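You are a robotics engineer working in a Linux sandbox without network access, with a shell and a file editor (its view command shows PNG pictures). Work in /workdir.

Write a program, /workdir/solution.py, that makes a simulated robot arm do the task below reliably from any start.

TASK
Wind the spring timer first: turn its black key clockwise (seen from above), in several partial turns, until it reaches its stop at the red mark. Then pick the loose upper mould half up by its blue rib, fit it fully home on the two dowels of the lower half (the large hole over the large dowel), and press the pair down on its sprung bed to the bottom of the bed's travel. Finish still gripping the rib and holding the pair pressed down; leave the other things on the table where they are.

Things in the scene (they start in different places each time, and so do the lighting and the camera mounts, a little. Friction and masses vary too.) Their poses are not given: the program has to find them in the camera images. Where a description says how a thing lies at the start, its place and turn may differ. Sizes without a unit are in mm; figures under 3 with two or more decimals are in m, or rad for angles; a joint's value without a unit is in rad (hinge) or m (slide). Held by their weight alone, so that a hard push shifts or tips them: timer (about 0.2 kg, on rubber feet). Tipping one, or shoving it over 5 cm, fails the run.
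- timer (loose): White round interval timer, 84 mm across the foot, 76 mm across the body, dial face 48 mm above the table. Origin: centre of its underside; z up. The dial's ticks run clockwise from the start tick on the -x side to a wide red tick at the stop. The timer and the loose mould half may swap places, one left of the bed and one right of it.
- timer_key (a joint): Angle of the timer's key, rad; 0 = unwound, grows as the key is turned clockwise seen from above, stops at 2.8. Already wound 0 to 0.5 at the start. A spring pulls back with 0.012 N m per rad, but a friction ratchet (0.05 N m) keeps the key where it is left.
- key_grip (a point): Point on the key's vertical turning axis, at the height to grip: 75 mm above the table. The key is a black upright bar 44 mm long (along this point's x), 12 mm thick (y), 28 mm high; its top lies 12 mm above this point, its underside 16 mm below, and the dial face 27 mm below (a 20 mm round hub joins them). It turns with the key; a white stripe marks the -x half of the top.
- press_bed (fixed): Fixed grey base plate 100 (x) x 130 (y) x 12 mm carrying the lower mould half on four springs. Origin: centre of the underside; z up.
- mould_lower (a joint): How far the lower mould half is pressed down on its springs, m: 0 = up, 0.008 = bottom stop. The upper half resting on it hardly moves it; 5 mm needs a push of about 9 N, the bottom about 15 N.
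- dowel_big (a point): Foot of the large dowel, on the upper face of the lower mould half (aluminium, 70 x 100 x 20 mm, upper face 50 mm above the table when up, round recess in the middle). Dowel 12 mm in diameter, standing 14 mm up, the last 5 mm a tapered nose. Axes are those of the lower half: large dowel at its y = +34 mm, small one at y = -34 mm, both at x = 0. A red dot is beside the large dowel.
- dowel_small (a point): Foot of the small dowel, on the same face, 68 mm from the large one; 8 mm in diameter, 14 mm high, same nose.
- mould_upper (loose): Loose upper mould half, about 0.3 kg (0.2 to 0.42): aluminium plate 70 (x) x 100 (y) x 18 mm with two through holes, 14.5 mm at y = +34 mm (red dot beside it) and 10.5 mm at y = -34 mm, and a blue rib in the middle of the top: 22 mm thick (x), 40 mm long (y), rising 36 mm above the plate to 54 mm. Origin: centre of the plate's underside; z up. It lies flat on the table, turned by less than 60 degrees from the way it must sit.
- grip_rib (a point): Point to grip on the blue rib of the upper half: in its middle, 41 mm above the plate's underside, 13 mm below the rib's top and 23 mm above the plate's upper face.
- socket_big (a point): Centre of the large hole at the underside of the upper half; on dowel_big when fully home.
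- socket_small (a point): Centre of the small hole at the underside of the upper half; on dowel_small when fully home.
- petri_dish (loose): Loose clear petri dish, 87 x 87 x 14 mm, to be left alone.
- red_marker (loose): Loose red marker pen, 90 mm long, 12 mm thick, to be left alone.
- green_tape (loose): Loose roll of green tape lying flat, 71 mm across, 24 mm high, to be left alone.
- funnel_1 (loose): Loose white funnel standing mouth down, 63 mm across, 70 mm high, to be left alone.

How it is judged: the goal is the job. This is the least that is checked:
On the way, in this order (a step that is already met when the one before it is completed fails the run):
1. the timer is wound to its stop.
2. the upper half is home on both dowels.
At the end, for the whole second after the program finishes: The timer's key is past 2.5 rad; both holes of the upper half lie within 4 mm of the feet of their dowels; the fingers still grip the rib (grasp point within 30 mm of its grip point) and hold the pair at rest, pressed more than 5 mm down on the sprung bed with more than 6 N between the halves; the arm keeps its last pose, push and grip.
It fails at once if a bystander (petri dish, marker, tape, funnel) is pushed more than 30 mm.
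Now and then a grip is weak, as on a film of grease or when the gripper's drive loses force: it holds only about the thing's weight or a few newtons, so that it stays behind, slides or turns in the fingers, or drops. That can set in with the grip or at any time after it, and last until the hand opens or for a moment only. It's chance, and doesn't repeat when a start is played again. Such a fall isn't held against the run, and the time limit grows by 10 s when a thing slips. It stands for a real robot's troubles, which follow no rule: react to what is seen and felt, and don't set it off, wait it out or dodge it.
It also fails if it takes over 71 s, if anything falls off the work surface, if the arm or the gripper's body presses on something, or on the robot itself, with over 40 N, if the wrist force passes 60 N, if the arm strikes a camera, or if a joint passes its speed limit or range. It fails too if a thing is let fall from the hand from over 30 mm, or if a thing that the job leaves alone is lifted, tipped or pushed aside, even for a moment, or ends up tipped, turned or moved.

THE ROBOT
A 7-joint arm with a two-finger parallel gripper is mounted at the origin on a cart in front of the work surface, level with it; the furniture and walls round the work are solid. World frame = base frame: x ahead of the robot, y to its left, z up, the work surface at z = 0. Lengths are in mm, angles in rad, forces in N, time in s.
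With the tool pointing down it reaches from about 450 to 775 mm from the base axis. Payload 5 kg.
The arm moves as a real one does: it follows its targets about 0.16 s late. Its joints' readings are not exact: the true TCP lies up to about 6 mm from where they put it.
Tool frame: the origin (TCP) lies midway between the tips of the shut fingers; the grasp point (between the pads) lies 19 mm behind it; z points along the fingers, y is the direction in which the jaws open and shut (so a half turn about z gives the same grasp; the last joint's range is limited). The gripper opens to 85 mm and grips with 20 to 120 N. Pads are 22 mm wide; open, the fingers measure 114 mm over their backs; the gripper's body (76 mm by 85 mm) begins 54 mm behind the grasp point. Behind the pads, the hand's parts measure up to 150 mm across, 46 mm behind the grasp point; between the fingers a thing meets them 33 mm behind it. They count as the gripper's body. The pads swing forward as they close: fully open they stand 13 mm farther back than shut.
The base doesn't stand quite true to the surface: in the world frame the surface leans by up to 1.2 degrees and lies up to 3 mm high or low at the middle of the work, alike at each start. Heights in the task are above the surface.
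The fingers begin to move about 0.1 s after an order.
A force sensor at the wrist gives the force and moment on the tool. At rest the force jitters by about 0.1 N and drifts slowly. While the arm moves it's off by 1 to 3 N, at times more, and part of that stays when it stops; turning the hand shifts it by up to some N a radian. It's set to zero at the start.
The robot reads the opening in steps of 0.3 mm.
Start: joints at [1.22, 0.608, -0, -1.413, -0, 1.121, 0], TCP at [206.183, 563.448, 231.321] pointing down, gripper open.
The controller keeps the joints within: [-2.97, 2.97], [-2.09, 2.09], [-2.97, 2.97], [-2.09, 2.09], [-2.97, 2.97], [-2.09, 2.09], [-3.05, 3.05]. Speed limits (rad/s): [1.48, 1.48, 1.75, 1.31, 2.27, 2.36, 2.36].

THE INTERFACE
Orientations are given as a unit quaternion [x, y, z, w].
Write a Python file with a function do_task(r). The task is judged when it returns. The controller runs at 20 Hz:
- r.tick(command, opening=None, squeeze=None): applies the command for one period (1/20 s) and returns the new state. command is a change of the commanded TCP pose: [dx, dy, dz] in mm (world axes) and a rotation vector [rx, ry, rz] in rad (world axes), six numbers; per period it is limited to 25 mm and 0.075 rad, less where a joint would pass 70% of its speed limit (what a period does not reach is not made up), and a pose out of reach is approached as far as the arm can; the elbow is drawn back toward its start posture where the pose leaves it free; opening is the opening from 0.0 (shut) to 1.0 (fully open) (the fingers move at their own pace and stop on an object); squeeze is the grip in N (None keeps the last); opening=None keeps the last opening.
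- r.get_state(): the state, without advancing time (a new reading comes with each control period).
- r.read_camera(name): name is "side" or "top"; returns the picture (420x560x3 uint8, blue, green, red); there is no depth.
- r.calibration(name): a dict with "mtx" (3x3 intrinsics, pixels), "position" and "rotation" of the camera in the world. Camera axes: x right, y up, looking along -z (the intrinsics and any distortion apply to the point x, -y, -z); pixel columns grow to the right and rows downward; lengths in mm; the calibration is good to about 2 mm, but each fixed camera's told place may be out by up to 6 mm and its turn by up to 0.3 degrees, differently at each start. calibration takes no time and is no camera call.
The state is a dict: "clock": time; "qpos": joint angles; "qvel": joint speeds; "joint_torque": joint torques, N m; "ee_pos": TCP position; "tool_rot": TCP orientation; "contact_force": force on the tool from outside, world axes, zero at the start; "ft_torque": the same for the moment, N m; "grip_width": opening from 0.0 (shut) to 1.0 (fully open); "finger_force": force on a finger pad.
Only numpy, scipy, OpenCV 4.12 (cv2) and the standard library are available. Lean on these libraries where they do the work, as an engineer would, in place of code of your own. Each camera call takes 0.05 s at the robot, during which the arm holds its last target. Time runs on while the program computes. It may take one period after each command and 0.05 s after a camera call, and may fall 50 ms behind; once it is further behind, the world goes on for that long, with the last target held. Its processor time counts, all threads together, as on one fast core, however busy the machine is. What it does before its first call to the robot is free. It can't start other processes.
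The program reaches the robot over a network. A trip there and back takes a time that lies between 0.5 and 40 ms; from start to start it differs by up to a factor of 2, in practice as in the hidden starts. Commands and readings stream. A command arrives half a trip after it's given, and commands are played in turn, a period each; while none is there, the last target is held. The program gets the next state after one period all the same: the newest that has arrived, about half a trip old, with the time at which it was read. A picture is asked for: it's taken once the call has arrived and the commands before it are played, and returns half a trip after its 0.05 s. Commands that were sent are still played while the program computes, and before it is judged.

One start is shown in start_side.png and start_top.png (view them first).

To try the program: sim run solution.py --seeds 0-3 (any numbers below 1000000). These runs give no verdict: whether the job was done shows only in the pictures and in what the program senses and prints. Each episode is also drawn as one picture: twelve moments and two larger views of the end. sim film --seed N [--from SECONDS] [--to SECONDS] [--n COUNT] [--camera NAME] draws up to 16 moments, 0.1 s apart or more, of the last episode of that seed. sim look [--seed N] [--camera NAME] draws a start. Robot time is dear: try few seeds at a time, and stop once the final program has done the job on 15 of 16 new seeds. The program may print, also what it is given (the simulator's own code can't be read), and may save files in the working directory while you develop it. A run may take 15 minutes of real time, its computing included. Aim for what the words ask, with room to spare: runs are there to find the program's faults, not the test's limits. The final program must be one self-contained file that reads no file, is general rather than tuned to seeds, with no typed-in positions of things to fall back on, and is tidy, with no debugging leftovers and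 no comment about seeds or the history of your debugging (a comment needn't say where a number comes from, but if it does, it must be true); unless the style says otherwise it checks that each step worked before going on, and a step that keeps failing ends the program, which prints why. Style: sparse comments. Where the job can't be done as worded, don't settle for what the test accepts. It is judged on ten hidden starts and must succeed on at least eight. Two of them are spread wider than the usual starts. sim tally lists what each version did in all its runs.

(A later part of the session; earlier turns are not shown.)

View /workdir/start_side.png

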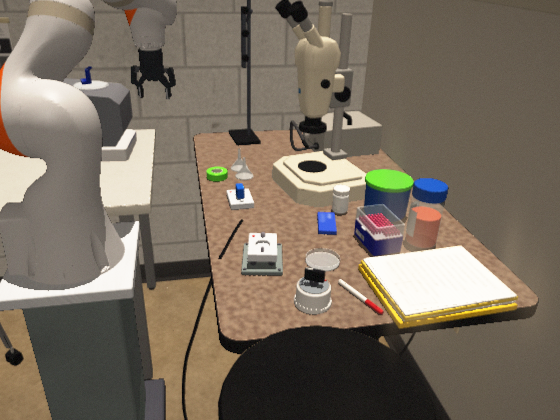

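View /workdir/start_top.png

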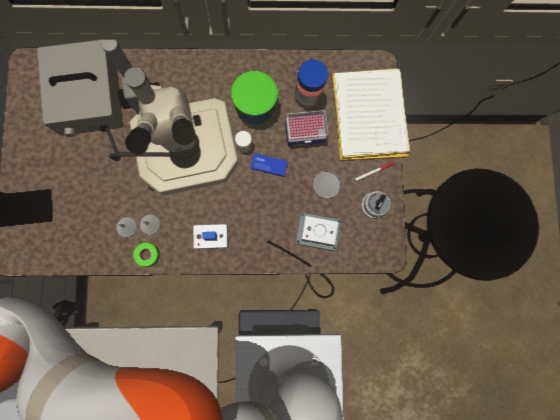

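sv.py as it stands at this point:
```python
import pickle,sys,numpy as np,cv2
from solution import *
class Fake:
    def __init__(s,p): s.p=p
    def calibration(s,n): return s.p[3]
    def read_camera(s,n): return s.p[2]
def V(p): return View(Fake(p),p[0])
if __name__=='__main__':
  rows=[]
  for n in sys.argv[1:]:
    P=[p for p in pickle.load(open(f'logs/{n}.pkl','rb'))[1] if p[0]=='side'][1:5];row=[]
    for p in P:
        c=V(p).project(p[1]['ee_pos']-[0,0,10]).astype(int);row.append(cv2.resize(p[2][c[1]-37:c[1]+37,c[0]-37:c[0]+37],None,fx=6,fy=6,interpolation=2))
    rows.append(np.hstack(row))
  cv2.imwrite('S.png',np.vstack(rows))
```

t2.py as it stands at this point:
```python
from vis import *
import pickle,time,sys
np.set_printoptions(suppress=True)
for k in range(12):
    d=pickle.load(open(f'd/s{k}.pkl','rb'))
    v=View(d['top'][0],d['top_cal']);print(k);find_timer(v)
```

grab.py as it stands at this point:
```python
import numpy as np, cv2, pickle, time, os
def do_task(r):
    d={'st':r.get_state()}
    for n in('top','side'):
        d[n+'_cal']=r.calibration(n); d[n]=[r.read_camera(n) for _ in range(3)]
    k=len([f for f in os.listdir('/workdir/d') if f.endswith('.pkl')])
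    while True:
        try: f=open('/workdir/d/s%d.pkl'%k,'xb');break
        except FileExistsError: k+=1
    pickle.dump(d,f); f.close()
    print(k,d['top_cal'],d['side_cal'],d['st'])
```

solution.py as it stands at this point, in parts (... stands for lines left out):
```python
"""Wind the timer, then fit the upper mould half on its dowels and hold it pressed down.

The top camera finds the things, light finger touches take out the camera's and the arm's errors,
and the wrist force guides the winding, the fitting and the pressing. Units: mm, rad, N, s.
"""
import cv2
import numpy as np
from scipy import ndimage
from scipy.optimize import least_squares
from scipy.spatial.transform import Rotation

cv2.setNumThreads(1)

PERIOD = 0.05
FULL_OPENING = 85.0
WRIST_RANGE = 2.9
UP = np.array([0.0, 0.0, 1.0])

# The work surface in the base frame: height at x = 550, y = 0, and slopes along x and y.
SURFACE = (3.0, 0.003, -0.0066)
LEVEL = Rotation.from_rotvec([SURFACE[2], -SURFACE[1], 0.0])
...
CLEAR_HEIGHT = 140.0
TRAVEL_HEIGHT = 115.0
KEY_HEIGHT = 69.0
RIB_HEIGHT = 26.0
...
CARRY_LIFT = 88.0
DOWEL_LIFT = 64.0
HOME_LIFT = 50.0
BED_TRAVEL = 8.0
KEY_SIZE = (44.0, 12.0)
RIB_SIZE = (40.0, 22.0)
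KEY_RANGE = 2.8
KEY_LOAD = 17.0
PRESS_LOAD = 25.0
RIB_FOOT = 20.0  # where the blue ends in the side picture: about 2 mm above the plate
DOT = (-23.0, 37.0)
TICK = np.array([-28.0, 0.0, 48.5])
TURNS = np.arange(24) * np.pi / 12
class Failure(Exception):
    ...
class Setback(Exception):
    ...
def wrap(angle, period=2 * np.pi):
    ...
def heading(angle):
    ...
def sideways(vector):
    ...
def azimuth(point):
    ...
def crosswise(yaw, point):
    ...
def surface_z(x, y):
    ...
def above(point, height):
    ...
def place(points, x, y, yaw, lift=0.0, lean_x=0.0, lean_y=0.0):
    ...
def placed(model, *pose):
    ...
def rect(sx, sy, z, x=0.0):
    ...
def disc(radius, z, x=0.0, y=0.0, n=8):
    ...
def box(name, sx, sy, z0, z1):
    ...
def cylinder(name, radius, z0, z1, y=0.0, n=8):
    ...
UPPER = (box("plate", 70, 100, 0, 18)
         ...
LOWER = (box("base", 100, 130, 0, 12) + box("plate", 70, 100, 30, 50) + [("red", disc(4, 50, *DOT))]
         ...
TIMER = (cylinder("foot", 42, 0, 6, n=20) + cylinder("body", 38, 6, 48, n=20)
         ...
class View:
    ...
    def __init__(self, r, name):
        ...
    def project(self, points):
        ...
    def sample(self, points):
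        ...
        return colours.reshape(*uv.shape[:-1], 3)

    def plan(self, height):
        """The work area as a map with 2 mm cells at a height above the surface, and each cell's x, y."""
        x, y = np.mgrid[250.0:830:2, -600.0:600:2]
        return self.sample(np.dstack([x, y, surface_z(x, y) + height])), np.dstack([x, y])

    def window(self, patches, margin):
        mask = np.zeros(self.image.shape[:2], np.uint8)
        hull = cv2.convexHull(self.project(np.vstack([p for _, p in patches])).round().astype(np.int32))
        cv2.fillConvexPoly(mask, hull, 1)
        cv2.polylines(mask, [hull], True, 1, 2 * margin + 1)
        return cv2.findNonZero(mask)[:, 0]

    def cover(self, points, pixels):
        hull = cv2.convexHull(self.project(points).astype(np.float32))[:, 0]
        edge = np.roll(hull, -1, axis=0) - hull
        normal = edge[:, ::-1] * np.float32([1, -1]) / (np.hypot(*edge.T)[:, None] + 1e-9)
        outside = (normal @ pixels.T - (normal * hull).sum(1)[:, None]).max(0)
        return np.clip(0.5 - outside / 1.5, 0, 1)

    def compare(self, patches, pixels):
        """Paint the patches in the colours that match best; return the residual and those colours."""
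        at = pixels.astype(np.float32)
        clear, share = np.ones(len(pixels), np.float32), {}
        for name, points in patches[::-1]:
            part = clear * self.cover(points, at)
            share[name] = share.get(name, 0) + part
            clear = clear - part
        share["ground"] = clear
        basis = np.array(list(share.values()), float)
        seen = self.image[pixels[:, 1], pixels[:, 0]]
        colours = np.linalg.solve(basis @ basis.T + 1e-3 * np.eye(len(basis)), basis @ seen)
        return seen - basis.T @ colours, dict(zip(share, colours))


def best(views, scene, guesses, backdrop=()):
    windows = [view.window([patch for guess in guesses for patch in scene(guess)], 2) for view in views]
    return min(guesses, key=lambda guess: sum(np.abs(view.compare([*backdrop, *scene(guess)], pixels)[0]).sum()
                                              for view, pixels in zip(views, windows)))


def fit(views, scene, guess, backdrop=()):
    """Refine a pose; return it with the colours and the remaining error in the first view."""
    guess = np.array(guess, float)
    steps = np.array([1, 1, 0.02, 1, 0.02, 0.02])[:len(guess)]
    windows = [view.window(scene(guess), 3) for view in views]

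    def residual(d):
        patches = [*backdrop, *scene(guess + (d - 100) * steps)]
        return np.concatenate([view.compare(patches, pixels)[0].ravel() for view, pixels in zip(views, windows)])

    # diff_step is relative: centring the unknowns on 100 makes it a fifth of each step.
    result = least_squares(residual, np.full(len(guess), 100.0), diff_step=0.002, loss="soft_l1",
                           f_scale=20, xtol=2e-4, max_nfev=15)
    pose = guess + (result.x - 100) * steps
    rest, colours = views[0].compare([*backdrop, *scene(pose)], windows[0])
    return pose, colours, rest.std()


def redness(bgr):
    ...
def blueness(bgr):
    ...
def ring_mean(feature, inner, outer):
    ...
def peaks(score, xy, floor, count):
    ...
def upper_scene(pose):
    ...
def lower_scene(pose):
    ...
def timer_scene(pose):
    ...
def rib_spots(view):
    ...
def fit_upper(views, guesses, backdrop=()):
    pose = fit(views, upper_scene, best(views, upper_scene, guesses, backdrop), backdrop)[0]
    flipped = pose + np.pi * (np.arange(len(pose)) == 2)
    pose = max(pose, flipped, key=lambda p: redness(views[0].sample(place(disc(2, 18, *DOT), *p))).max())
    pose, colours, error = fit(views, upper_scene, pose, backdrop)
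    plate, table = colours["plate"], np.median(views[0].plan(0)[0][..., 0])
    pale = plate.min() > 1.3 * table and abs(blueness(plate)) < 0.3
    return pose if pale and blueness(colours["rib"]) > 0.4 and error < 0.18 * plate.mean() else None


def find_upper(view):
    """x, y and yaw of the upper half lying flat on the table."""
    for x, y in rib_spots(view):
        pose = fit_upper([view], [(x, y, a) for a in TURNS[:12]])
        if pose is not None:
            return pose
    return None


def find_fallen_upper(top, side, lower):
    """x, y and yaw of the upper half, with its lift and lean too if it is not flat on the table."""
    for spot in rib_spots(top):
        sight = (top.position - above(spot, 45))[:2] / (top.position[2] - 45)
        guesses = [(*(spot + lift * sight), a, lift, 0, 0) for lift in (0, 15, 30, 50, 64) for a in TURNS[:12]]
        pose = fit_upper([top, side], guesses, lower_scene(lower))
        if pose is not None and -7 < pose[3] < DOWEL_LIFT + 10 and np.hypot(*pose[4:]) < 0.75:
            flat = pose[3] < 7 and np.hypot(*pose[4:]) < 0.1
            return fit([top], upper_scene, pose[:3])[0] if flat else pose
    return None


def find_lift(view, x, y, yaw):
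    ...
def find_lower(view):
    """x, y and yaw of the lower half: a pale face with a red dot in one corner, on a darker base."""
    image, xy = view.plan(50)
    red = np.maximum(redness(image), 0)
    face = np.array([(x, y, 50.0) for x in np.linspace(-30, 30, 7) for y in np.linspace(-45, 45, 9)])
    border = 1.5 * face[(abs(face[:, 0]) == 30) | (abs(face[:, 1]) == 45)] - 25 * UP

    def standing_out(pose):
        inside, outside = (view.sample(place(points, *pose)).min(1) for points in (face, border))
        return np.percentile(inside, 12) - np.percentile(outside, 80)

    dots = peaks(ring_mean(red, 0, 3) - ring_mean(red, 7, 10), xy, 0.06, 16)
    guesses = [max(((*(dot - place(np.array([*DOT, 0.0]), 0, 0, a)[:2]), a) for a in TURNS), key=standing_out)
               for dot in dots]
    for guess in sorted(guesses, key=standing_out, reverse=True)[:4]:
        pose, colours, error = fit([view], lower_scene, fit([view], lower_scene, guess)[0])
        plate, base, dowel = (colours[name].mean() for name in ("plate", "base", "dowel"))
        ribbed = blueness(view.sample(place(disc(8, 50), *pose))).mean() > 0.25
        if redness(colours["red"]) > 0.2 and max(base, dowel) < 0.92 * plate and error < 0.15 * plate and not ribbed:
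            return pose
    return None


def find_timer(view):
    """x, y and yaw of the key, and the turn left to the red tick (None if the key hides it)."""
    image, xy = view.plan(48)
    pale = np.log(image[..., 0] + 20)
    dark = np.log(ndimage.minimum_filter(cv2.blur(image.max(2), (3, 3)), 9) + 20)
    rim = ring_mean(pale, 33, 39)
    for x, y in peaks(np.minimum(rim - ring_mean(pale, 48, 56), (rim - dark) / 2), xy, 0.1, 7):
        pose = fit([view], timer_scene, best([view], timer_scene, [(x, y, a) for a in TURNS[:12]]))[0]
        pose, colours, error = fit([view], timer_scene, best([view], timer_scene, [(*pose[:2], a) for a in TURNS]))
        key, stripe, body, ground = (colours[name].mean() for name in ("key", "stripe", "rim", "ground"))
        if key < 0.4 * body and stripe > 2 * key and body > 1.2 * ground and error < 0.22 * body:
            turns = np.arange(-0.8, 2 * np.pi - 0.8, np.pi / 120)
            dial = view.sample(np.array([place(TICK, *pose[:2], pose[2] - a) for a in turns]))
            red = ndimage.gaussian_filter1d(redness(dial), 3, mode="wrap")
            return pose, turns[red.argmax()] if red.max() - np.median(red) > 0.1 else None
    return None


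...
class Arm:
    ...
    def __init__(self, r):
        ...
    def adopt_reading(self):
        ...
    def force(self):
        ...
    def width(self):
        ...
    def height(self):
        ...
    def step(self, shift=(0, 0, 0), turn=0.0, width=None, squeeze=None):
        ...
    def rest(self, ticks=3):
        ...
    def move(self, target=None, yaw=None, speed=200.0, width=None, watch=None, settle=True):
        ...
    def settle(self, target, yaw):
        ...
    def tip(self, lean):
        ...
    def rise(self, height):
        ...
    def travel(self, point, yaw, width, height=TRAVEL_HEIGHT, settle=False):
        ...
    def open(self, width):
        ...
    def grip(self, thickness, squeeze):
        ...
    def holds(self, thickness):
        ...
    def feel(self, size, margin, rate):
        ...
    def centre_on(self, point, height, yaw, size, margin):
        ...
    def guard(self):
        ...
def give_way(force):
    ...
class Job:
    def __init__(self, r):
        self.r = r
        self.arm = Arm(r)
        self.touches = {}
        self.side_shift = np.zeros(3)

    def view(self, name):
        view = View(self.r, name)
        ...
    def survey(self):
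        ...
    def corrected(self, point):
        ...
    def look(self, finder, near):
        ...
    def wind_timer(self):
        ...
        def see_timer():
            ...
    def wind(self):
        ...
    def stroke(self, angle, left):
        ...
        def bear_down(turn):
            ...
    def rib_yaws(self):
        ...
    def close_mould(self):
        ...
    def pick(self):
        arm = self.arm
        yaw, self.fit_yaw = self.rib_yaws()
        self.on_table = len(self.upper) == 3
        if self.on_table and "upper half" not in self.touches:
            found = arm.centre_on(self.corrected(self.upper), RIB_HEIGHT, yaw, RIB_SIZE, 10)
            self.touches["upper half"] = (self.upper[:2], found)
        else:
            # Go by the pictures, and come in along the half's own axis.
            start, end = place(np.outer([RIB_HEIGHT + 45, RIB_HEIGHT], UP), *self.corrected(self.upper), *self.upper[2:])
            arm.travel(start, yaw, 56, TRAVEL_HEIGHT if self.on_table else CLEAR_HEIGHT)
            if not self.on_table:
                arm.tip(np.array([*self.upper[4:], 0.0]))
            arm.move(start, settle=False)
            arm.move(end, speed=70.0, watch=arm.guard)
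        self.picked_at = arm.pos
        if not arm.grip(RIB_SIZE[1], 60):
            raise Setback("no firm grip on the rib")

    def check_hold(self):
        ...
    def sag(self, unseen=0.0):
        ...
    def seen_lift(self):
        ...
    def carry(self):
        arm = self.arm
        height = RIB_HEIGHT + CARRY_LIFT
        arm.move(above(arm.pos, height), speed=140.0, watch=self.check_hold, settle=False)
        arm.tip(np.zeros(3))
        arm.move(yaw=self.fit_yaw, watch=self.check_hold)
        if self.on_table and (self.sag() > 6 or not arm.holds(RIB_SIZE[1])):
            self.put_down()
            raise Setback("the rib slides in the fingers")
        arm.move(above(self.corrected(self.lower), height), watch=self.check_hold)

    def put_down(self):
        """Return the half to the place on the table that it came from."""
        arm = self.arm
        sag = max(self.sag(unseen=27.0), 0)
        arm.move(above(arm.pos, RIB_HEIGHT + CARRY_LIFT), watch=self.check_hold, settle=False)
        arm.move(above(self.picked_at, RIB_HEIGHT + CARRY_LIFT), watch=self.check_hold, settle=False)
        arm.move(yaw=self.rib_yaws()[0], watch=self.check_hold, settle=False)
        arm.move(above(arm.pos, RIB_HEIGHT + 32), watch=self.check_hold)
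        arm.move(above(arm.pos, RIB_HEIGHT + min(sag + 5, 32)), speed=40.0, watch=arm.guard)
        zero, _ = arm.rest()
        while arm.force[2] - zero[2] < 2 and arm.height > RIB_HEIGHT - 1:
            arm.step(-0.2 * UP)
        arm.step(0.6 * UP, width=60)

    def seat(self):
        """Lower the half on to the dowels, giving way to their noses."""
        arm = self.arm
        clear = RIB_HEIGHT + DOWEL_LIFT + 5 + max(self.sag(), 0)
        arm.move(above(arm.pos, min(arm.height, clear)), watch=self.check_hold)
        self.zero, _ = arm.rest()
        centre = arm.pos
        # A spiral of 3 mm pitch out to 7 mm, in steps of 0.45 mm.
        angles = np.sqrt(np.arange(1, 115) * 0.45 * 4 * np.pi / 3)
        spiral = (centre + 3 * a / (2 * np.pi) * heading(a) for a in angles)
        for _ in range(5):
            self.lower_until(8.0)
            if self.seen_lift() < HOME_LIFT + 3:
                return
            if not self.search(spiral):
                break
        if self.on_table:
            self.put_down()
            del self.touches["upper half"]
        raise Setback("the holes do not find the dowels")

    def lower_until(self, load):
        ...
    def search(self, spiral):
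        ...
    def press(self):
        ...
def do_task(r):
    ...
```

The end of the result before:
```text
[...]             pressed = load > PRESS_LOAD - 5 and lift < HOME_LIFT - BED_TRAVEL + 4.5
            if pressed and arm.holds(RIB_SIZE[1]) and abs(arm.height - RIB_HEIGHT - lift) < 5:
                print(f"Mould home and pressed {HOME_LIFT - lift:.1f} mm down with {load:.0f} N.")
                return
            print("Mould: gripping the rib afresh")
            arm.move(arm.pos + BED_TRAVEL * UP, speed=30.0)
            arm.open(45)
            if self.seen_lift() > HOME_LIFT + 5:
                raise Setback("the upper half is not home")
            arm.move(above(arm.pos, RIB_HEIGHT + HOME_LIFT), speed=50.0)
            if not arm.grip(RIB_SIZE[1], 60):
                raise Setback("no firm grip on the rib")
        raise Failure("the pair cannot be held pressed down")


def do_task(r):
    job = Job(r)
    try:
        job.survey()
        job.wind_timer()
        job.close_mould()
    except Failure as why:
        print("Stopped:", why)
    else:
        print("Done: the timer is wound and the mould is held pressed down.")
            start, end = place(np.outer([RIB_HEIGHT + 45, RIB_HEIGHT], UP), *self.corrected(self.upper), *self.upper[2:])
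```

```bash
cd /workdir; python3 - <<'E'
s=open('solution.py').read()
def rep(a,b):
    global s
    assert a in s,a
    s=s.replace(a,b)
rep('''            start, end = place(np.outer([RIB_HEIGHT + 45, RIB_HEIGHT], UP), *self.corrected(self.upper), *self.upper[2:])
''','''            approach = np.outer([RIB_HEIGHT + 45, RIB_HEIGHT], UP)
            start, end = place(approach, *self.corrected(self.upper), *self.upper[2:])
''')
rep("        self.picked_at = arm.pos\n","        if self.on_table:\n            self.free_spot = arm.pos, yaw\n")
rep("        sag = max(self.sag(unseen","        spot, yaw = self.free_spot\n        sag = max(self.sag(unseen")
rep("above(self.picked_at,","above(spot,");rep("arm.move(yaw=self.rib_yaws()[0], watch","arm.move(yaw=yaw, watch")
rep('''        if self.on_table:
            self.put_down()
            del self.touches["upper half"]
''','''        self.put_down()
        self.touches.pop("upper half", None)
''')
rep("        self.side_shift = np.zeros(3)\n","""        self.side_shift = np.zeros(3)
        self.key = self.to_wind = self.upper = self.lower = None
        self.on_table = self.free_spot = self.fit_yaw = self.zero = None
""")
open('solution.py','w').write(s)
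E
sim run solution.py --seeds 100-107
```

```text
seed 100: ran (37.7 s, 0.36 s of it while the program computed)
  peaks (forces smoothed over 0.04 s; joint_speed as a share of its limit): {'wrist_N': 23.58, 'joint_speed': 0.48}
  printed:
    Timer wound: stop felt, -0.06 rad from the mark.
    Mould home and pressed 7.5 mm down with 25 N.
    Done: the timer is wound and the mould is held pressed down.
seed 101: ran (44.14 s, 0.23 s of it while the program computed)
  peaks (forces smoothed over 0.04 s; joint_speed as a share of its limit): {'wrist_N': 24.37, 'joint_speed': 0.5}
  printed:
    Timer wound: stop felt, 0.04 rad from the mark.
    Mould home and pressed 8.5 mm down with 26 N.
    Done: the timer is wound and the mould is held pressed down.
seed 102: ran (40.81 s, 0.31 s of it while the program computed)
  peaks (forces smoothed over 0.04 s; joint_speed as a share of its limit): {'wrist_N': 23.76, 'joint_speed': 0.48}
  printed:
    Timer wound: stop felt, 0.01 rad from the mark.
    Mould home and pressed 7.5 mm down with 24 N.
    Done: the timer is wound and the mould is held pressed down.
seed 103: ran (37.45 s, 0.37 s of it while the program computed)
  peaks (forces smoothed over 0.04 s; joint_speed as a share of its limit): {'wrist_N': 25.28, 'joint_speed': 0.48}
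  printed:
    Timer wound: stop felt, 0.04 rad from the mark.
    Mould home and pressed 7.0 mm down with 26 N.
    Done: the timer is wound and the mould is held pressed down.
seed 104: ran (37.81 s, 0.22 s of it while the program computed)
  peaks (forces smoothed over 0.04 s; joint_speed as a share of its limit): {'wrist_N': 23.97, 'joint_speed': 0.54}
  printed:
    Timer wound: stop felt, -0.01 rad from the mark.
    Mould home and pressed 8.0 mm down with 25 N.
    Done: the timer is wound and the mould is held pressed down.
seed 105: ran (43.61 s, 0.42 s of it while the program computed)
  peaks (forces smoothed over 0.04 s; joint_speed as a share of its limit): {'wrist_N': 25.94, 'joint_speed': 0.5}
  printed:
    Timer wound: stop felt, 0.01 rad from the mark.
    Mould home and pressed 7.5 mm down with 24 N.
    Done: the timer is wound and the mould is held pressed down.
seed 106: ran (2.77 s, 1.25 s of it while the program computed)
  peaks (forces smoothed over 0.04 s; joint_speed as a share of its limit): {'wrist_N': 0.03, 'joint_speed': 0.0}
  printed:
    Stopped: cannot see the lower half
seed 107: ran (38.17 s, 0.33 s of it while the program computed)
  peaks (forces smoothed over 0.04 s; joint_speed as a share of its limit): {'wrist_N': 24.59, 'joint_speed': 0.48}
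  printed:
    Timer wound: stop felt, -0.01 rad from the mark.
    Mould home and pressed 8.0 mm down with 25 N.
    Done: the timer is wound and the mould is held pressed down.
seed 100 drawn, picture: /workdir/pics/film_34_100.png
seed 101 drawn, picture: /workdir/pics/film_34_101.png
seed 102 drawn, picture: /workdir/pics/film_34_102.png
seed 103 drawn, picture: /workdir/pics/film_34_103.png
seed 104 drawn, picture: /workdir/pics/film_34_104.png
seed 105 drawn, picture: /workdir/pics/film_34_105.png
seed 107 drawn, picture: /workdir/pics/film_34_107.png
8 run
```

```bash
cd /workdir; sed -i 's/for _ in range(3)/for _ in range(1)/; s/print(k,.*/print(k)/' grab.py; sim run grab.py --seeds 106 | tail -2; sim run grab.py --seeds 200-247 | tail -1
cat > t5.py <<'E'
from sv import *
import os,sys
np.set_printoptions(suppress=True,precision=2,linewidth=200)
T=[]
for k in range(len(os.listdir('d'))):
    d=pickle.load(open(f'd/s{k}.pkl','rb'))
    top=V(('top',0,d['top'][0],d['top_cal']));side=V(('side',0,d['side'][0],d['side_cal']))
    u,l,t=find_upper(top),find_lower(top),find_timer(top);sh=None
    if l is not None:
        pose = best([side], lower_scene, [l + [i, j, 0] for i in (-10, 0, 10) for j in range(-24, 25, 8)])
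        sh = fit([side], lower_scene, fit([side], lower_scene, pose)[0])[0]-l
    print(k,u,l,t and t[0],t and t[1] and round(t[1],2),sh, 'XXXXXX' if u is None or l is None or t is None else '')
    im=d['top'][0].copy()
    for M,p in((UPPER,u),(LOWER,l),(TIMER,t and t[0])):
        if p is not None:
            for n,q in placed(M,*p):
                if n in('plate','red','stripe'): cv2.polylines(im,[cv2.convexHull(top.project(q).round().astype('i4'))],True,(0,255,0))
    im=im[150:300,130:430].copy();cv2.putText(im,str(k),(2,145),0,.5,(0,255,255));T.append(im)
T=T[12:];T+=[T[0]*0]*(-len(T)%6)
cv2.imwrite('T.png',np.vstack([np.hstack(T[i:i+6]) for i in range(0,len(T),6)]))
E
OMP_NUM_THREADS=1 python3 t5.py | tail -49
```

View /workdir/T.png

```text
    12
1 run
48 run
12 [ 425.46 -204.98    3.74] None [439.48 219.64   6.02] 2.68 None XXXXXX
13 [ 442.67 -174.91    0.66] [529.44 124.04   0.27] [482.3  303.52   6.07] 2.32 [ 3.8   9.95 -0.01] 
14 [496.2  290.86   0.28] [554.36  14.36  -0.11] [ 451.49 -238.28    0.11] 2.68 [ 0.18 17.62  0.  ] 
15 [ 527.96 -144.13    4.63] None [420.53 232.23   6.08] 2.39 None XXXXXX
16 [ 416.27 -198.86    5.17] [566.16 -24.98   0.22] [481.38 136.3   -0.08] 2.81 [ 7.36  5.17 -0.01] 
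17 [ 521.5  -184.49    1.1 ] [509.73 101.99   6.15] [407.07 335.36  -0.06] 2.71 [-3.77  6.71 -0.01] 
18 [ 453.27 -206.29    2.64] [531.29  -3.7    0.12] [434.73 164.85   4.92] 2.37 [-1.06  1.34 -0.01] 
19 [513.95 150.96   5.26] [494.72 -87.68  -0.12] [ 472.22 -264.49    0.77] 2.94 [4.66 5.85 0.  ] 
20 [468.75 241.91   0.33] [505.63  45.79   0.03] [461.66 -97.76   5.67] 2.55 [-1.21  0.95 -0.01] 
21 [435.12 200.17   1.56] [528.93 -45.97   5.97] [ 466.11 -296.36    0.28] 2.73 [ 9.22 14.85 -0.01] 
22 [515.79 141.75   4.28] [498.47 -59.13   6.09] [ 388.44 -250.13    5.95] 2.39 [ 0.53 25.11 -0.  ] 
23 [411.22 305.65   4.9 ] [499.51  75.88   0.49] [ 494.35 -233.03    0.61] 2.71 [ 7.75  3.6  -0.01] 
24 [ 427.5  -293.86    0.03] [493.11  82.17   0.36] [429.89 256.07   5.55] 2.39 [ 7.2  -5.31 -0.03] 
25 [411.81 205.62   0.86] [ 548.48 -133.17   -0.03] [ 403.2  -251.97    0.  ] 2.63 [-2.18 -9.97 -0.  ] 
26 [ 541.31 -183.16    5.12] [537.58  46.46   0.02] [514.93 248.58   5.64] 2.6 [-3.75 -9.27 -0.01] 
27 [438.44 254.91   5.33] [485.39  82.21   0.35] [ 461.42 -158.66    5.56] 2.5 [ 3.8  18.76 -0.  ] 
28 [ 438.83 -226.3     1.85] [536.53 -34.01   0.01] [396.5  257.08  -0.01] 2.5 [ 4.08 13.92  0.01] 
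29 [405.7  210.88   1.44] [544.69   2.14   5.98] [ 609.62 -282.79    6.1 ] 2.42 [-11.05 -15.28  -0.  ] 
30 [470.85 188.24   4.66] [543.65  31.34   0.09] [ 430.32 -205.11    0.08] 2.52 [ -3.61 -21.46  -0.  ] 
31 [539.81 147.06   3.72] [511.56 -27.24   0.03] [ 455.27 -203.68    5.63] 2.34 [ 2.36 11.32 -0.  ] 
32 [525.65 211.18   3.17] [536.96 -64.84   0.53] [ 579.71 -200.29    5.59] 2.42 [  1.67 -14.25  -0.01] 
33 [ 462.51 -149.43    1.28] [538.63  40.78   0.28] [522.71 234.73   5.68] 2.68 [  3.28 -11.33  -0.  ] 
34 [425.61 318.83   5.62] [ 511.28 -122.05   -0.09] [ 534.56 -264.38    0.5 ] 2.68 [ -4.63 -16.61   0.01] 
35 [ 423.17 -291.94    5.5 ] [513.83 136.3    0.87] [428.26 283.21   0.29] 2.76 [ -4.12 -15.03  -0.01] 
36 [412.68 153.39   0.04] [490.17 -69.13   5.69] [ 420.53 -285.13    5.98] 2.6 [-3.22 -4.54  0.  ] 
37 [ 563.75 -274.64    0.48] [541.48  85.54  -0.05] [391.98 322.72  -0.1 ] 2.55 [ 2.32 -7.98 -0.  ] 
38 [ 492.17 -235.6     0.81] [ 599.7  -130.33    5.52] [456.  176.4  -0. ] 2.52 [ 1.83  2.71 -0.  ] 
39 [ 433.54 -193.79    3.01] [538.59   0.13   0.36] [450.02 252.41   5.77] 2.71 [-9.37  7.12 -0.01] 
40 [485.52 202.94   1.43] [491.47   7.17   5.97] [ 440.29 -184.57    0.33] 2.68 [  1.63 -14.81  -0.  ] 
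41 [ 480.42 -259.4     5.4 ] [514.57 -28.07   0.02] [451.05 127.51   0.18] 2.79 [-3.52 -7.1   0.  ] 
42 [ 531.37 -174.19    5.32] [524.44  -9.85   6.09] [490.27 151.58   5.18] 2.29 [-4.31 -9.16  0.01] 
43 [476.74 245.27   4.18] [575.64 -53.76   0.49] [ 481.8  -274.84    0.48] 2.71 [-4.27 -0.85 -0.01] 
44 [491.96 238.09  -0.07] [518.1  -10.04   5.76] [ 483.31 -219.94    6.13] 2.76 [-10.     3.53   0.01] 
45 [ 525.76 -302.68    4.48] [529.55 -30.97   0.06] [414.01 260.58   5.77] 2.45 [ 7.85 -1.68 -0.  ] 
46 [ 548.2  -203.17    1.76] [522.41 -14.51   5.89] [509.   202.57   6.03] 2.58 [  3.79 -17.91   0.01] 
47 [474.56 224.9    1.78] [533.16 -62.67   5.99] [ 452.32 -268.17    5.82] 2.5 [-2.94 -9.17 -0.  ] 
48 [507.22 232.57   4.67] [ 622.52 -113.22   -0.11] [ 405.44 -206.54    6.03] 2.71 [-10.59  -3.23  -0.  ] 
49 [ 450.53 -210.84    0.16] [546.3   11.89  -0.02] [405.99 266.82   6.11] 2.66 [ 0.66  2.16 -0.  ] 
50 [ 473.28 -181.49    1.07] [517.21 -20.68   0.63] [490.06 279.17   5.71] 2.58 [ -4.53 -10.93   0.01] 
51 [ 386.53 -224.83    4.77] [477.18 136.95   0.2 ] [403.83 290.33  -0.1 ] 2.45 [ 9.21 -7.98 -0.  ] 
52 [ 433.89 -134.49    3.8 ] [523.39 -19.83   0.09] [460.84 288.7    5.81] 2.52 [-2.84  4.31  0.  ] 
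53 [ 468.39 -237.41    1.66] [494.35 -76.8    0.04] [560.29 107.76   5.67] 2.42 [ 7.32  3.3  -0.01] 
54 [448.97 177.28  -0.12] [533.09 -48.34  -0.1 ] [ 446.34 -281.02    5.54] 2.45 [-3.91 -4.21  0.01] 
55 [ 463.17 -136.32    2.15] [555.17   8.72   6.03] [458.27 144.3    5.55] 2.42 [ 0.68 -2.29 -0.  ] 
56 [ 461.6  -272.94    5.6 ] [532.97   6.01   0.47] [421.51 193.18   0.12] 2.34 [ -1.02 -23.81  -0.  ] 
57 [426.65 172.07   5.33] [ 459.15 -117.66    5.98] [ 564.57 -297.8     5.5 ] 2.47 [-2.11 13.86 -0.01] 
58 [ 560.48 -211.27    1.03] [477.9  -47.42   5.9 ] [427.14 290.77   5.82] 2.63 [-0.98 -4.56 -0.  ] 
59 [562.31 104.58   5.02] [532.2  -69.44   6.1 ] [ 436.2  -304.56    0.28] 2.79 [-7.38 -4.44  0.01] 
60 [ 517.91 -207.93    2.47] [511.61 -32.34   5.98] [462.57 211.5    0.06] 2.34 [2.48 4.23 0.  ]
```

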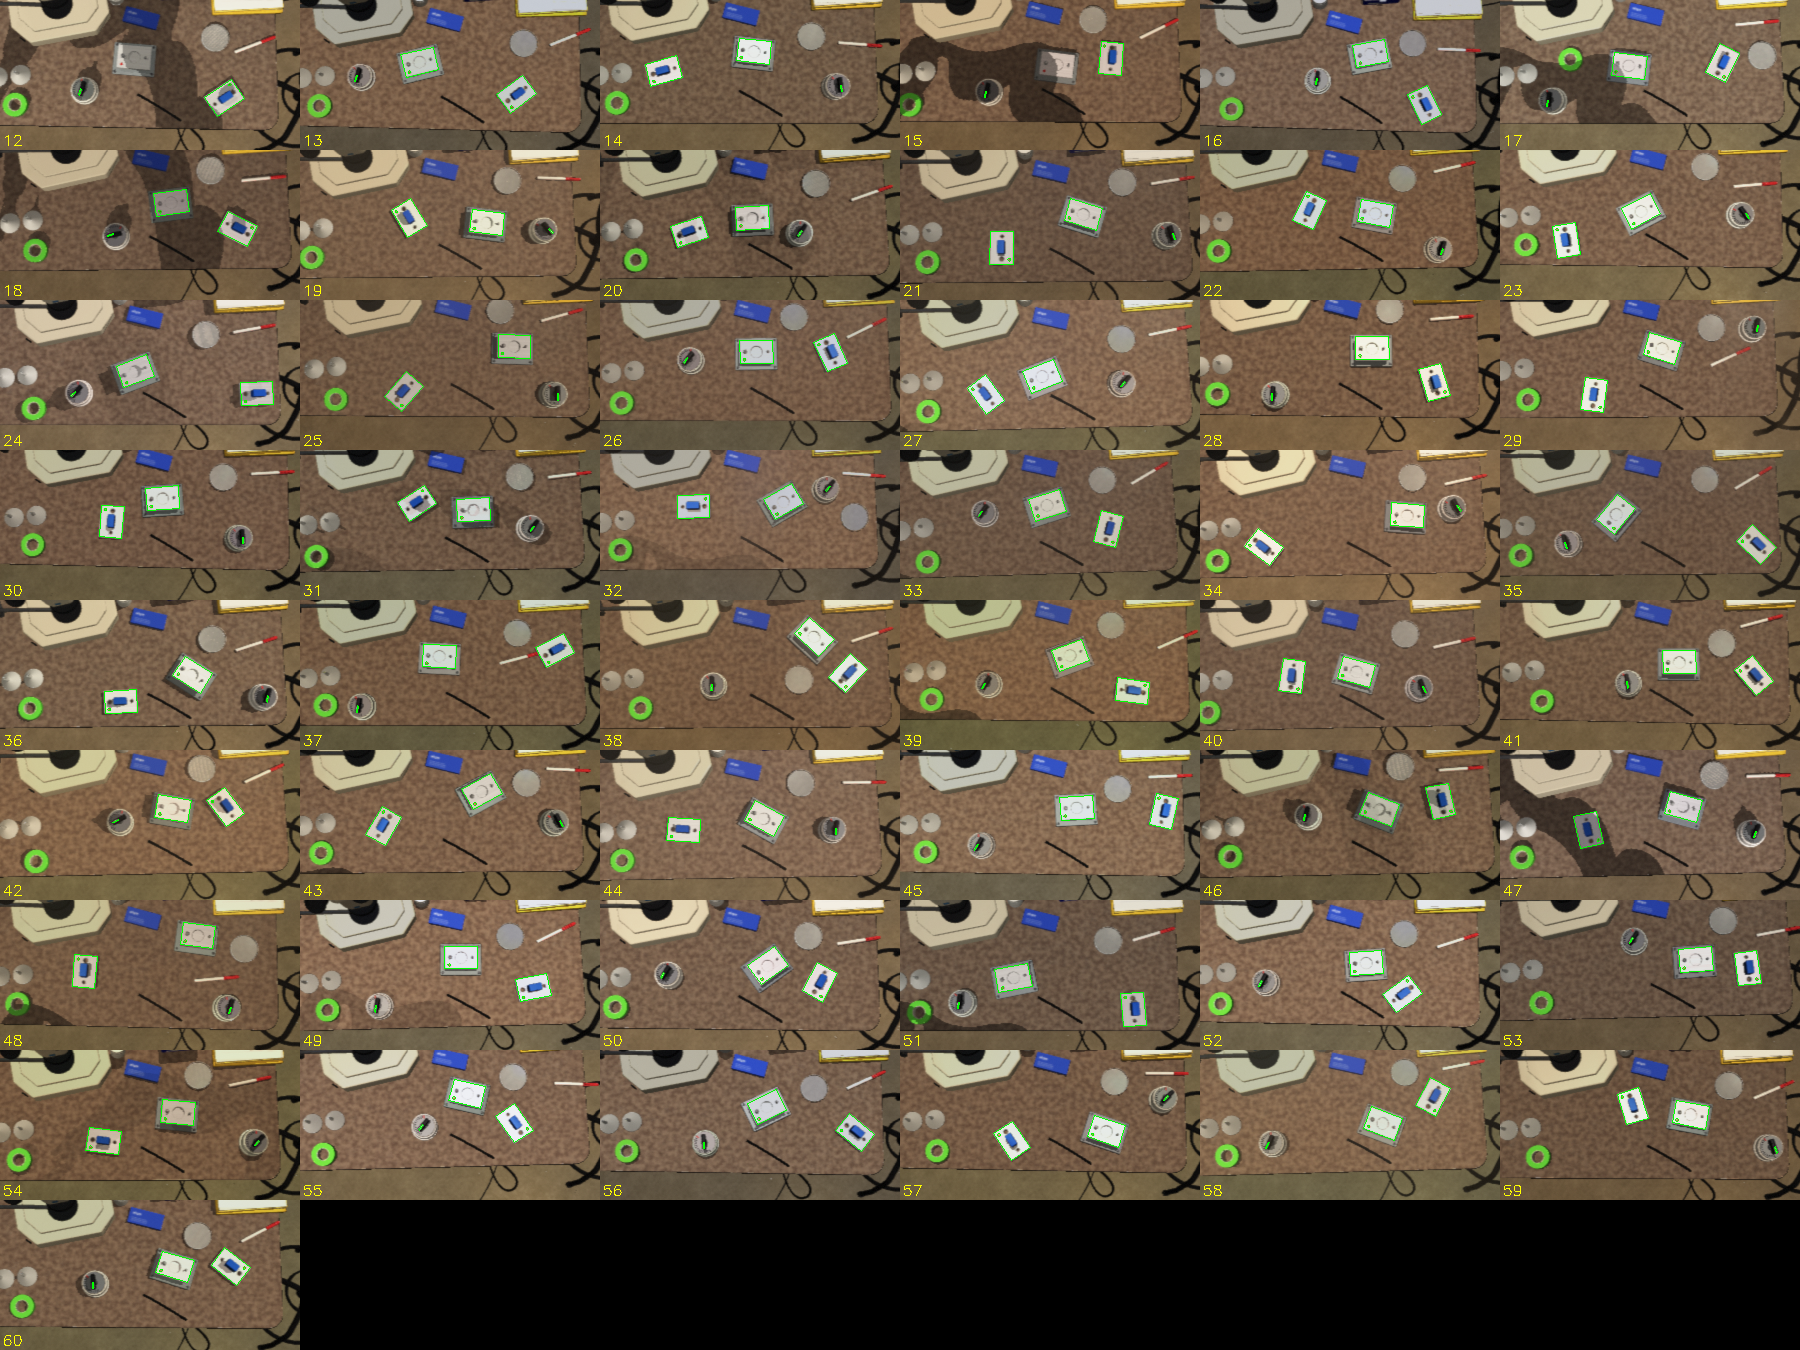

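```bash
cd /workdir; cp solution.py v1.py; python3 - <<'E'
s=open('solution.py').read()
def rep(a,b):
    global s
    assert a in s,a
    s=s.replace(a,b)
def cut(a,b,new):
    global s
    i=s.index(a);j=s.index(b,i) if b else len(s)
    s=s[:i]+new+s[j:]
cut("    def window(","    def cover(",'''    def window(self, patches, margin):
        """The pixels round some patches, the steps between near ones, and the picture's response to those."""
        mask = np.zeros(self.image.shape[:2], np.uint8)
        hull = cv2.convexHull(self.project(np.vstack([p for _, p in patches])).round().astype(np.int32))
        cv2.fillConvexPoly(mask, hull, 1)
        cv2.polylines(mask, [hull], True, 1, 2 * margin + 1)
        rows, columns = np.nonzero(mask)
        index = np.full((mask.shape[0] + 2, mask.shape[1] + 2), -1)
        index[rows, columns] = np.arange(len(rows))
        own = sparse.identity(len(rows), format="csr")
        # Steps in log brightness count most, since a shadow changes them only along its own edge.
        steps = sparse.vstack([own[other[other >= 0]] - own[other >= 0]
                               for other in (index[rows + 2, columns], index[rows, columns + 2])] + [0.15 * own])
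        return np.c_[columns, rows].astype(np.float32), steps, steps @ np.log(self.image[rows, columns] + 30)

''')
cut("    def compare(","\n\ndef best(",'''    def compare(self, patches, window):
        """Paint the patches in the colours that match best; return the residual and those colours."""
        pixels, steps, seen = window
        clear, share = np.ones(len(pixels), np.float32), {}
        for name, points in patches[::-1]:
            part = clear * self.cover(points, pixels)
            share[name] = share.get(name, 0) + part
            clear = clear - part
        share["ground"] = clear
        basis = steps @ np.column_stack(list(share.values()))
        colours = np.linalg.solve(basis.T @ basis + 1e-5 * np.eye(len(share)), basis.T @ seen)
        return seen - basis @ colours, dict(zip(share, np.exp(np.clip(colours, np.log(30), 6)) - 30))
''')
rep("from scipy import ndimage","from scipy import ndimage, sparse")
cut("def best(","def fit(",'''def best(views, scene, guesses, backdrop=()):
    windows = [view.window([patch for guess in guesses for patch in scene(guess)], 2) for view in views]
    return min(guesses, key=lambda guess: sum(np.square(view.compare([*backdrop, *scene(guess)], window)[0]).sum()
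                                              for view, window in zip(views, windows)))


''')
rep("view.compare(patches, pixels)[0].ravel() for view, pixels in","view.compare(patches, window)[0].ravel() for view, window in")
rep("f_scale=20","f_scale=0.15")
rep("return pose, colours, rest.std()","return pose, colours, np.var(rest) / np.var(windows[0][2] - windows[0][2].mean(0))")
rep("return pose, colours, np.var(rest) / np.var(windows[0][2] - windows[0][2].mean(0))","edges = slice(-len(windows[0][0]))\n    return pose, colours, np.square(rest[edges]).sum() / np.square(windows[0][2][edges]).sum()")
rep("return it with the colours and the remaining error in the first view","return it with the first view's colours and the share of its edges left unexplained")
cut("    plate, table = colours","\n\n\ndef find_upper",'''    plate = colours["plate"]
    LOG.append(("u",pose,error,plate[0]/colours["ground"][0],blueness(plate),blueness(colours["rib"])))
    pale = plate[0] > 1.2 * colours["ground"][0] and abs(blueness(plate)) < 0.3
    return pose if pale and blueness(colours["rib"]) > 0.3 and error < 0.6 else None''')
cut("    face = np.array","        plate, base, dowel",'''    outline = np.array([(x, y, 50.0) for x in np.linspace(-35, 35, 7) for y in np.linspace(-50, 50, 9)
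                        if (abs(x) == 35) != (abs(y) == 50)])
    outward = 6 * np.sign(outline) * (abs(outline) == [35, 50, 0])
    turns = np.arange(96) * np.pi / 48
    # The corner's dot fixes the place, so only the turn about it is searched.
    offsets = np.array([Rotation.from_euler("z", a).apply(np.r_[outline - outward, outline + outward, [[0, 0, 0]]]
                                                          - [*DOT, 0]) for a in turns])
    guesses = []
    for dot in peaks(ring_mean(red, 0, 3) - ring_mean(red, 7, 10), xy, 0.05, 20):
        pale = np.log(view.sample(above(dot, 0) + offsets[:, :-1]).min(2) + 30)
        contrast = np.percentile(np.subtract(*np.split(pale, 2, axis=1)), 25, axis=1)
        at = contrast.argmax()
        guesses.append((contrast[at], *(dot + offsets[at, -1, :2]), turns[at]))
    for _, *guess in sorted(guesses, reverse=True)[:4]:
        if blueness(view.sample(place(disc(8, 50), *guess))).mean() > 0.25:
            continue
        pose, colours, error = fit([view], lower_scene, guess)
''')
cut("        ribbed = ","            return pose",'''        LOG.append(("l",pose,error,base/plate,dowel/plate,redness(colours["red"])))
        if redness(colours["red"]) > 0.15 and max(base, dowel) < 0.95 * plate and error < 0.65:
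''')
rep("        if key < 0.4 * body and stripe > 2 * key and body > 1.2 * ground and error < 0.22 * body:",'''        LOG.append(("t",pose,error,key/body,stripe/(key+10),body/ground))
        if key < 0.5 * body and stripe > 2 * key and body > 1.1 * ground and error < 0.7:''')
rep("PERIOD = 0.05","LOG=[]\nPERIOD = 0.05")
rep("for i in (-10, 0, 10) for j in range(-24, 25, 8)])","for i in range(-15, 16, 5) for j in range(-32, 33, 8)])")
rep("pose = best(side, lower_scene, [self.lower + [i, j, 0] for i in range(-15, 16, 5) for j in range(-32, 33, 8)])\n        pose = fit(side, lower_scene, fit(side, lower_scene, pose)[0])[0]","guesses = [self.lower + [i, j, 0] for i in range(-15, 16, 5) for j in range(-32, 33, 8)]\n        pose = fit(side, lower_scene, best(side, lower_scene, guesses))[0]")
open('solution.py','w').write(s)
E
cat > t6.py <<'E'
import os,sys,pickle,time,numpy as np,cv2,solution as S,v1
from sv import Fake
from multiprocessing import Pool
np.set_printoptions(suppress=True,precision=2,linewidth=200)
def run(M,d,top_im,side_im):
    top=M.View(Fake((0,0,top_im,d['top_cal'])),'top');side=[M.View(Fake((0,0,side_im,d['side_cal'])),'side')]
    u,l,t=M.find_upper(top),M.find_lower(top),M.find_timer(top);p=None
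    if l is not None: p=M.fit(side,M.lower_scene,M.best(side,M.lower_scene,[l+[i,j,0] for i in range(-15,16,5) for j in range(-32,33,8)]))[0]
    return [u,l,t and t[0],p],t and t[1],top,side[0]
def diff(a,b): return np.full(3,np.nan) if a is None or b is None else np.r_[(a-b)[:2],S.wrap((a-b)[2])*57.3]
def shade(im,cs,rng):
    m=np.zeros(im.shape[:2],'f4')
    for c in cs:
        a=rng.uniform(0,6.3);c=c+(28+rng.uniform(-14,14))*np.array([np.cos(a),np.sin(a)]);cv2.circle(m,tuple(int(x) for x in c),28,1,-1)
    return (im*(1-.5*cv2.GaussianBlur(m,(0,0),.6))[...,None]).astype('u1')
def one(k):
    d=pickle.load(open(f'd/s{k}.pkl','rb'));S.LOG.clear() if hasattr(S,'LOG') else 0
    t=time.process_time();n,rem,top,side=run(S,d,d['top'][0],d['side'][0]);t=time.process_time()-t;o,orem,*_=run(v1,d,d['top'][0],d['side'][0])
    R=[];rng=np.random.default_rng(k)
    for i in range(2):
        if any(x is None for x in n): R.append(np.full((4,3),np.nan));continue
        s,*_=run(S,d,shade(d['top'][0],[top.project(S.above(p,40)) for p in n[:3]],rng),shade(d['side'][0],[side.project(S.above(n[3],40))],rng));R.append([diff(a,b) for a,b in zip(s,n)])
    return [diff(a,b) for a,b in zip(n,o)],R,list(getattr(S,'LOG',[])),n,t,rem,orem
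if __name__=='__main__':
    A=Pool(4).map(one,range(len(os.listdir('d'))));pickle.dump(A,open('A.pkl','wb'))
    D=np.array([a[0] for a in A]);R=np.array([a[1] for a in A]).reshape(-1,4,3);print('time',np.max([a[4] for a in A]))
    print('missing',[(k,i) for k,a in enumerate(A) for i,x in enumerate(a[3]) if x is None],'rem',np.array([a[5] or -1 for a in A]))
    for nm,X in(('vs old',D),('shadow',R)):
        print(nm)
        for i in range(4): print(' ',i,'nan',np.where(np.isnan(X[:,i,0]))[0],'mean',np.nanmean(X[:,i],0),'sd',np.nanstd(X[:,i],0),'max',np.nanmax(abs(X[:,i]),0),np.nanargmax(abs(X[:,i]),0))
    for i,c in enumerate('ult'):
        for good in(True,False):
            X=np.array([e[2:] for a in A for e in a[2] if e[0]==c and a[3][i] is not None and (np.linalg.norm(e[1][:2]-a[3][i][:2])<8)==good])
            if len(X):print(c,good,len(X),np.percentile(X,[0,5,50,95,100],axis=0).T.tolist().__repr__() and np.percentile(X,[0,5,50,95,100],axis=0).T.round(2).tolist())
E
OMP_NUM_THREADS=1 python3 t6.py
```

```text
time 0.738448907
missing [(0, 2), (59, 2)] rem [-1.    2.45  2.45  2.5   2.26  2.42  2.26  2.63  2.68  2.37  2.5   2.63  2.66  2.29  2.66  2.34  2.81  2.66  2.34  2.84  2.52  2.71  2.42  2.71  2.39  2.58  2.6   2.47  2.47  2.42  2.52  2.37  2.39
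  2.66  2.68  2.76  2.6   2.55  2.52  2.68  2.66  2.79  2.29  2.68  2.68  2.45  2.52  2.45  2.73  2.66  2.58  2.47  2.52  2.42  2.42  2.39  2.32  2.45  2.63 -1.    2.34]
vs old
  0 nan [] mean [ 0.1  -0.04  0.04] sd [0.12 0.2  0.12] max [0.44 0.59 0.6 ] [41 28 46]
  1 nan [12 15] mean [-0.18  0.14  0.08] sd [0.37 0.52 0.16] max [1.39 1.56 0.95] [28 25 17]
  2 nan [ 0 59] mean [ 0.06 -0.21 -0.43] sd [0.25 0.32 1.21] max [0.9  1.24 4.58] [17 25 19]
  3 nan [12 15] mean [-0.14 -0.26 -0.01] sd [0.26 0.57 0.32] max [1.49 2.58 1.28] [24 46 24]
shadow
  0 nan [  0   1 118 119] mean [-0.01  0.02  0.  ] sd [0.07 0.11 0.11] max [0.22 0.45 0.45] [ 18 107   6]
  1 nan [  0   1 118 119] mean [ 0.   -0.   -0.01] sd [0.11 0.12 0.08] max [0.49 0.61 0.29] [ 57 120  30]
  2 nan [  0   1   6  47  59  78 105 118 119] mean [-0.02  0.01 -0.01] sd [0.09 0.11 0.47] max [0.37 0.45 2.17] [ 81  92 108]
  3 nan [  0   1 118 119] mean [-0.02 -0.05  0.01] sd [0.08 0.21 0.09] max [0.23 0.63 0.38] [16 28 25]
u True 179 [[0.11, 0.14, 0.24, 0.32, 0.39], [2.11, 2.4, 2.73, 3.16, 3.31], [-0.17, -0.14, -0.05, 0.04, 0.05], [0.4, 0.44, 0.55, 0.63, 0.66]]
u False 19 [[0.8, 0.8, 0.81, 0.91, 0.91], [1.01, 1.01, 1.02, 1.03, 1.06], [-0.18, -0.18, -0.12, -0.07, -0.07], [0.26, 0.26, 0.39, 0.41, 0.43]]
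l True 179 [[0.19, 0.24, 0.41, 0.54, 0.64], [0.42, 0.46, 0.57, 0.7, 0.79], [0.46, 0.49, 0.58, 0.69, 0.75], [0.36, 0.4, 0.46, 0.53, 0.59]]
t True 176 [[0.24, 0.27, 0.38, 0.52, 0.78], [0.18, 0.22, 0.28, 0.39, 0.71], [0.1, 2.19, 3.39, 5.24, 6.09], [1.04, 1.52, 1.72, 1.95, 2.12]]
t False 141 [[0.8, 0.83, 0.87, 0.95, 0.99], [0.37, 0.57, 0.66, 0.99, 1.34], [0.0, 0.17, 0.63, 2.01, 2.57], [0.95, 1.03, 1.36, 1.65, 1.76]]
```

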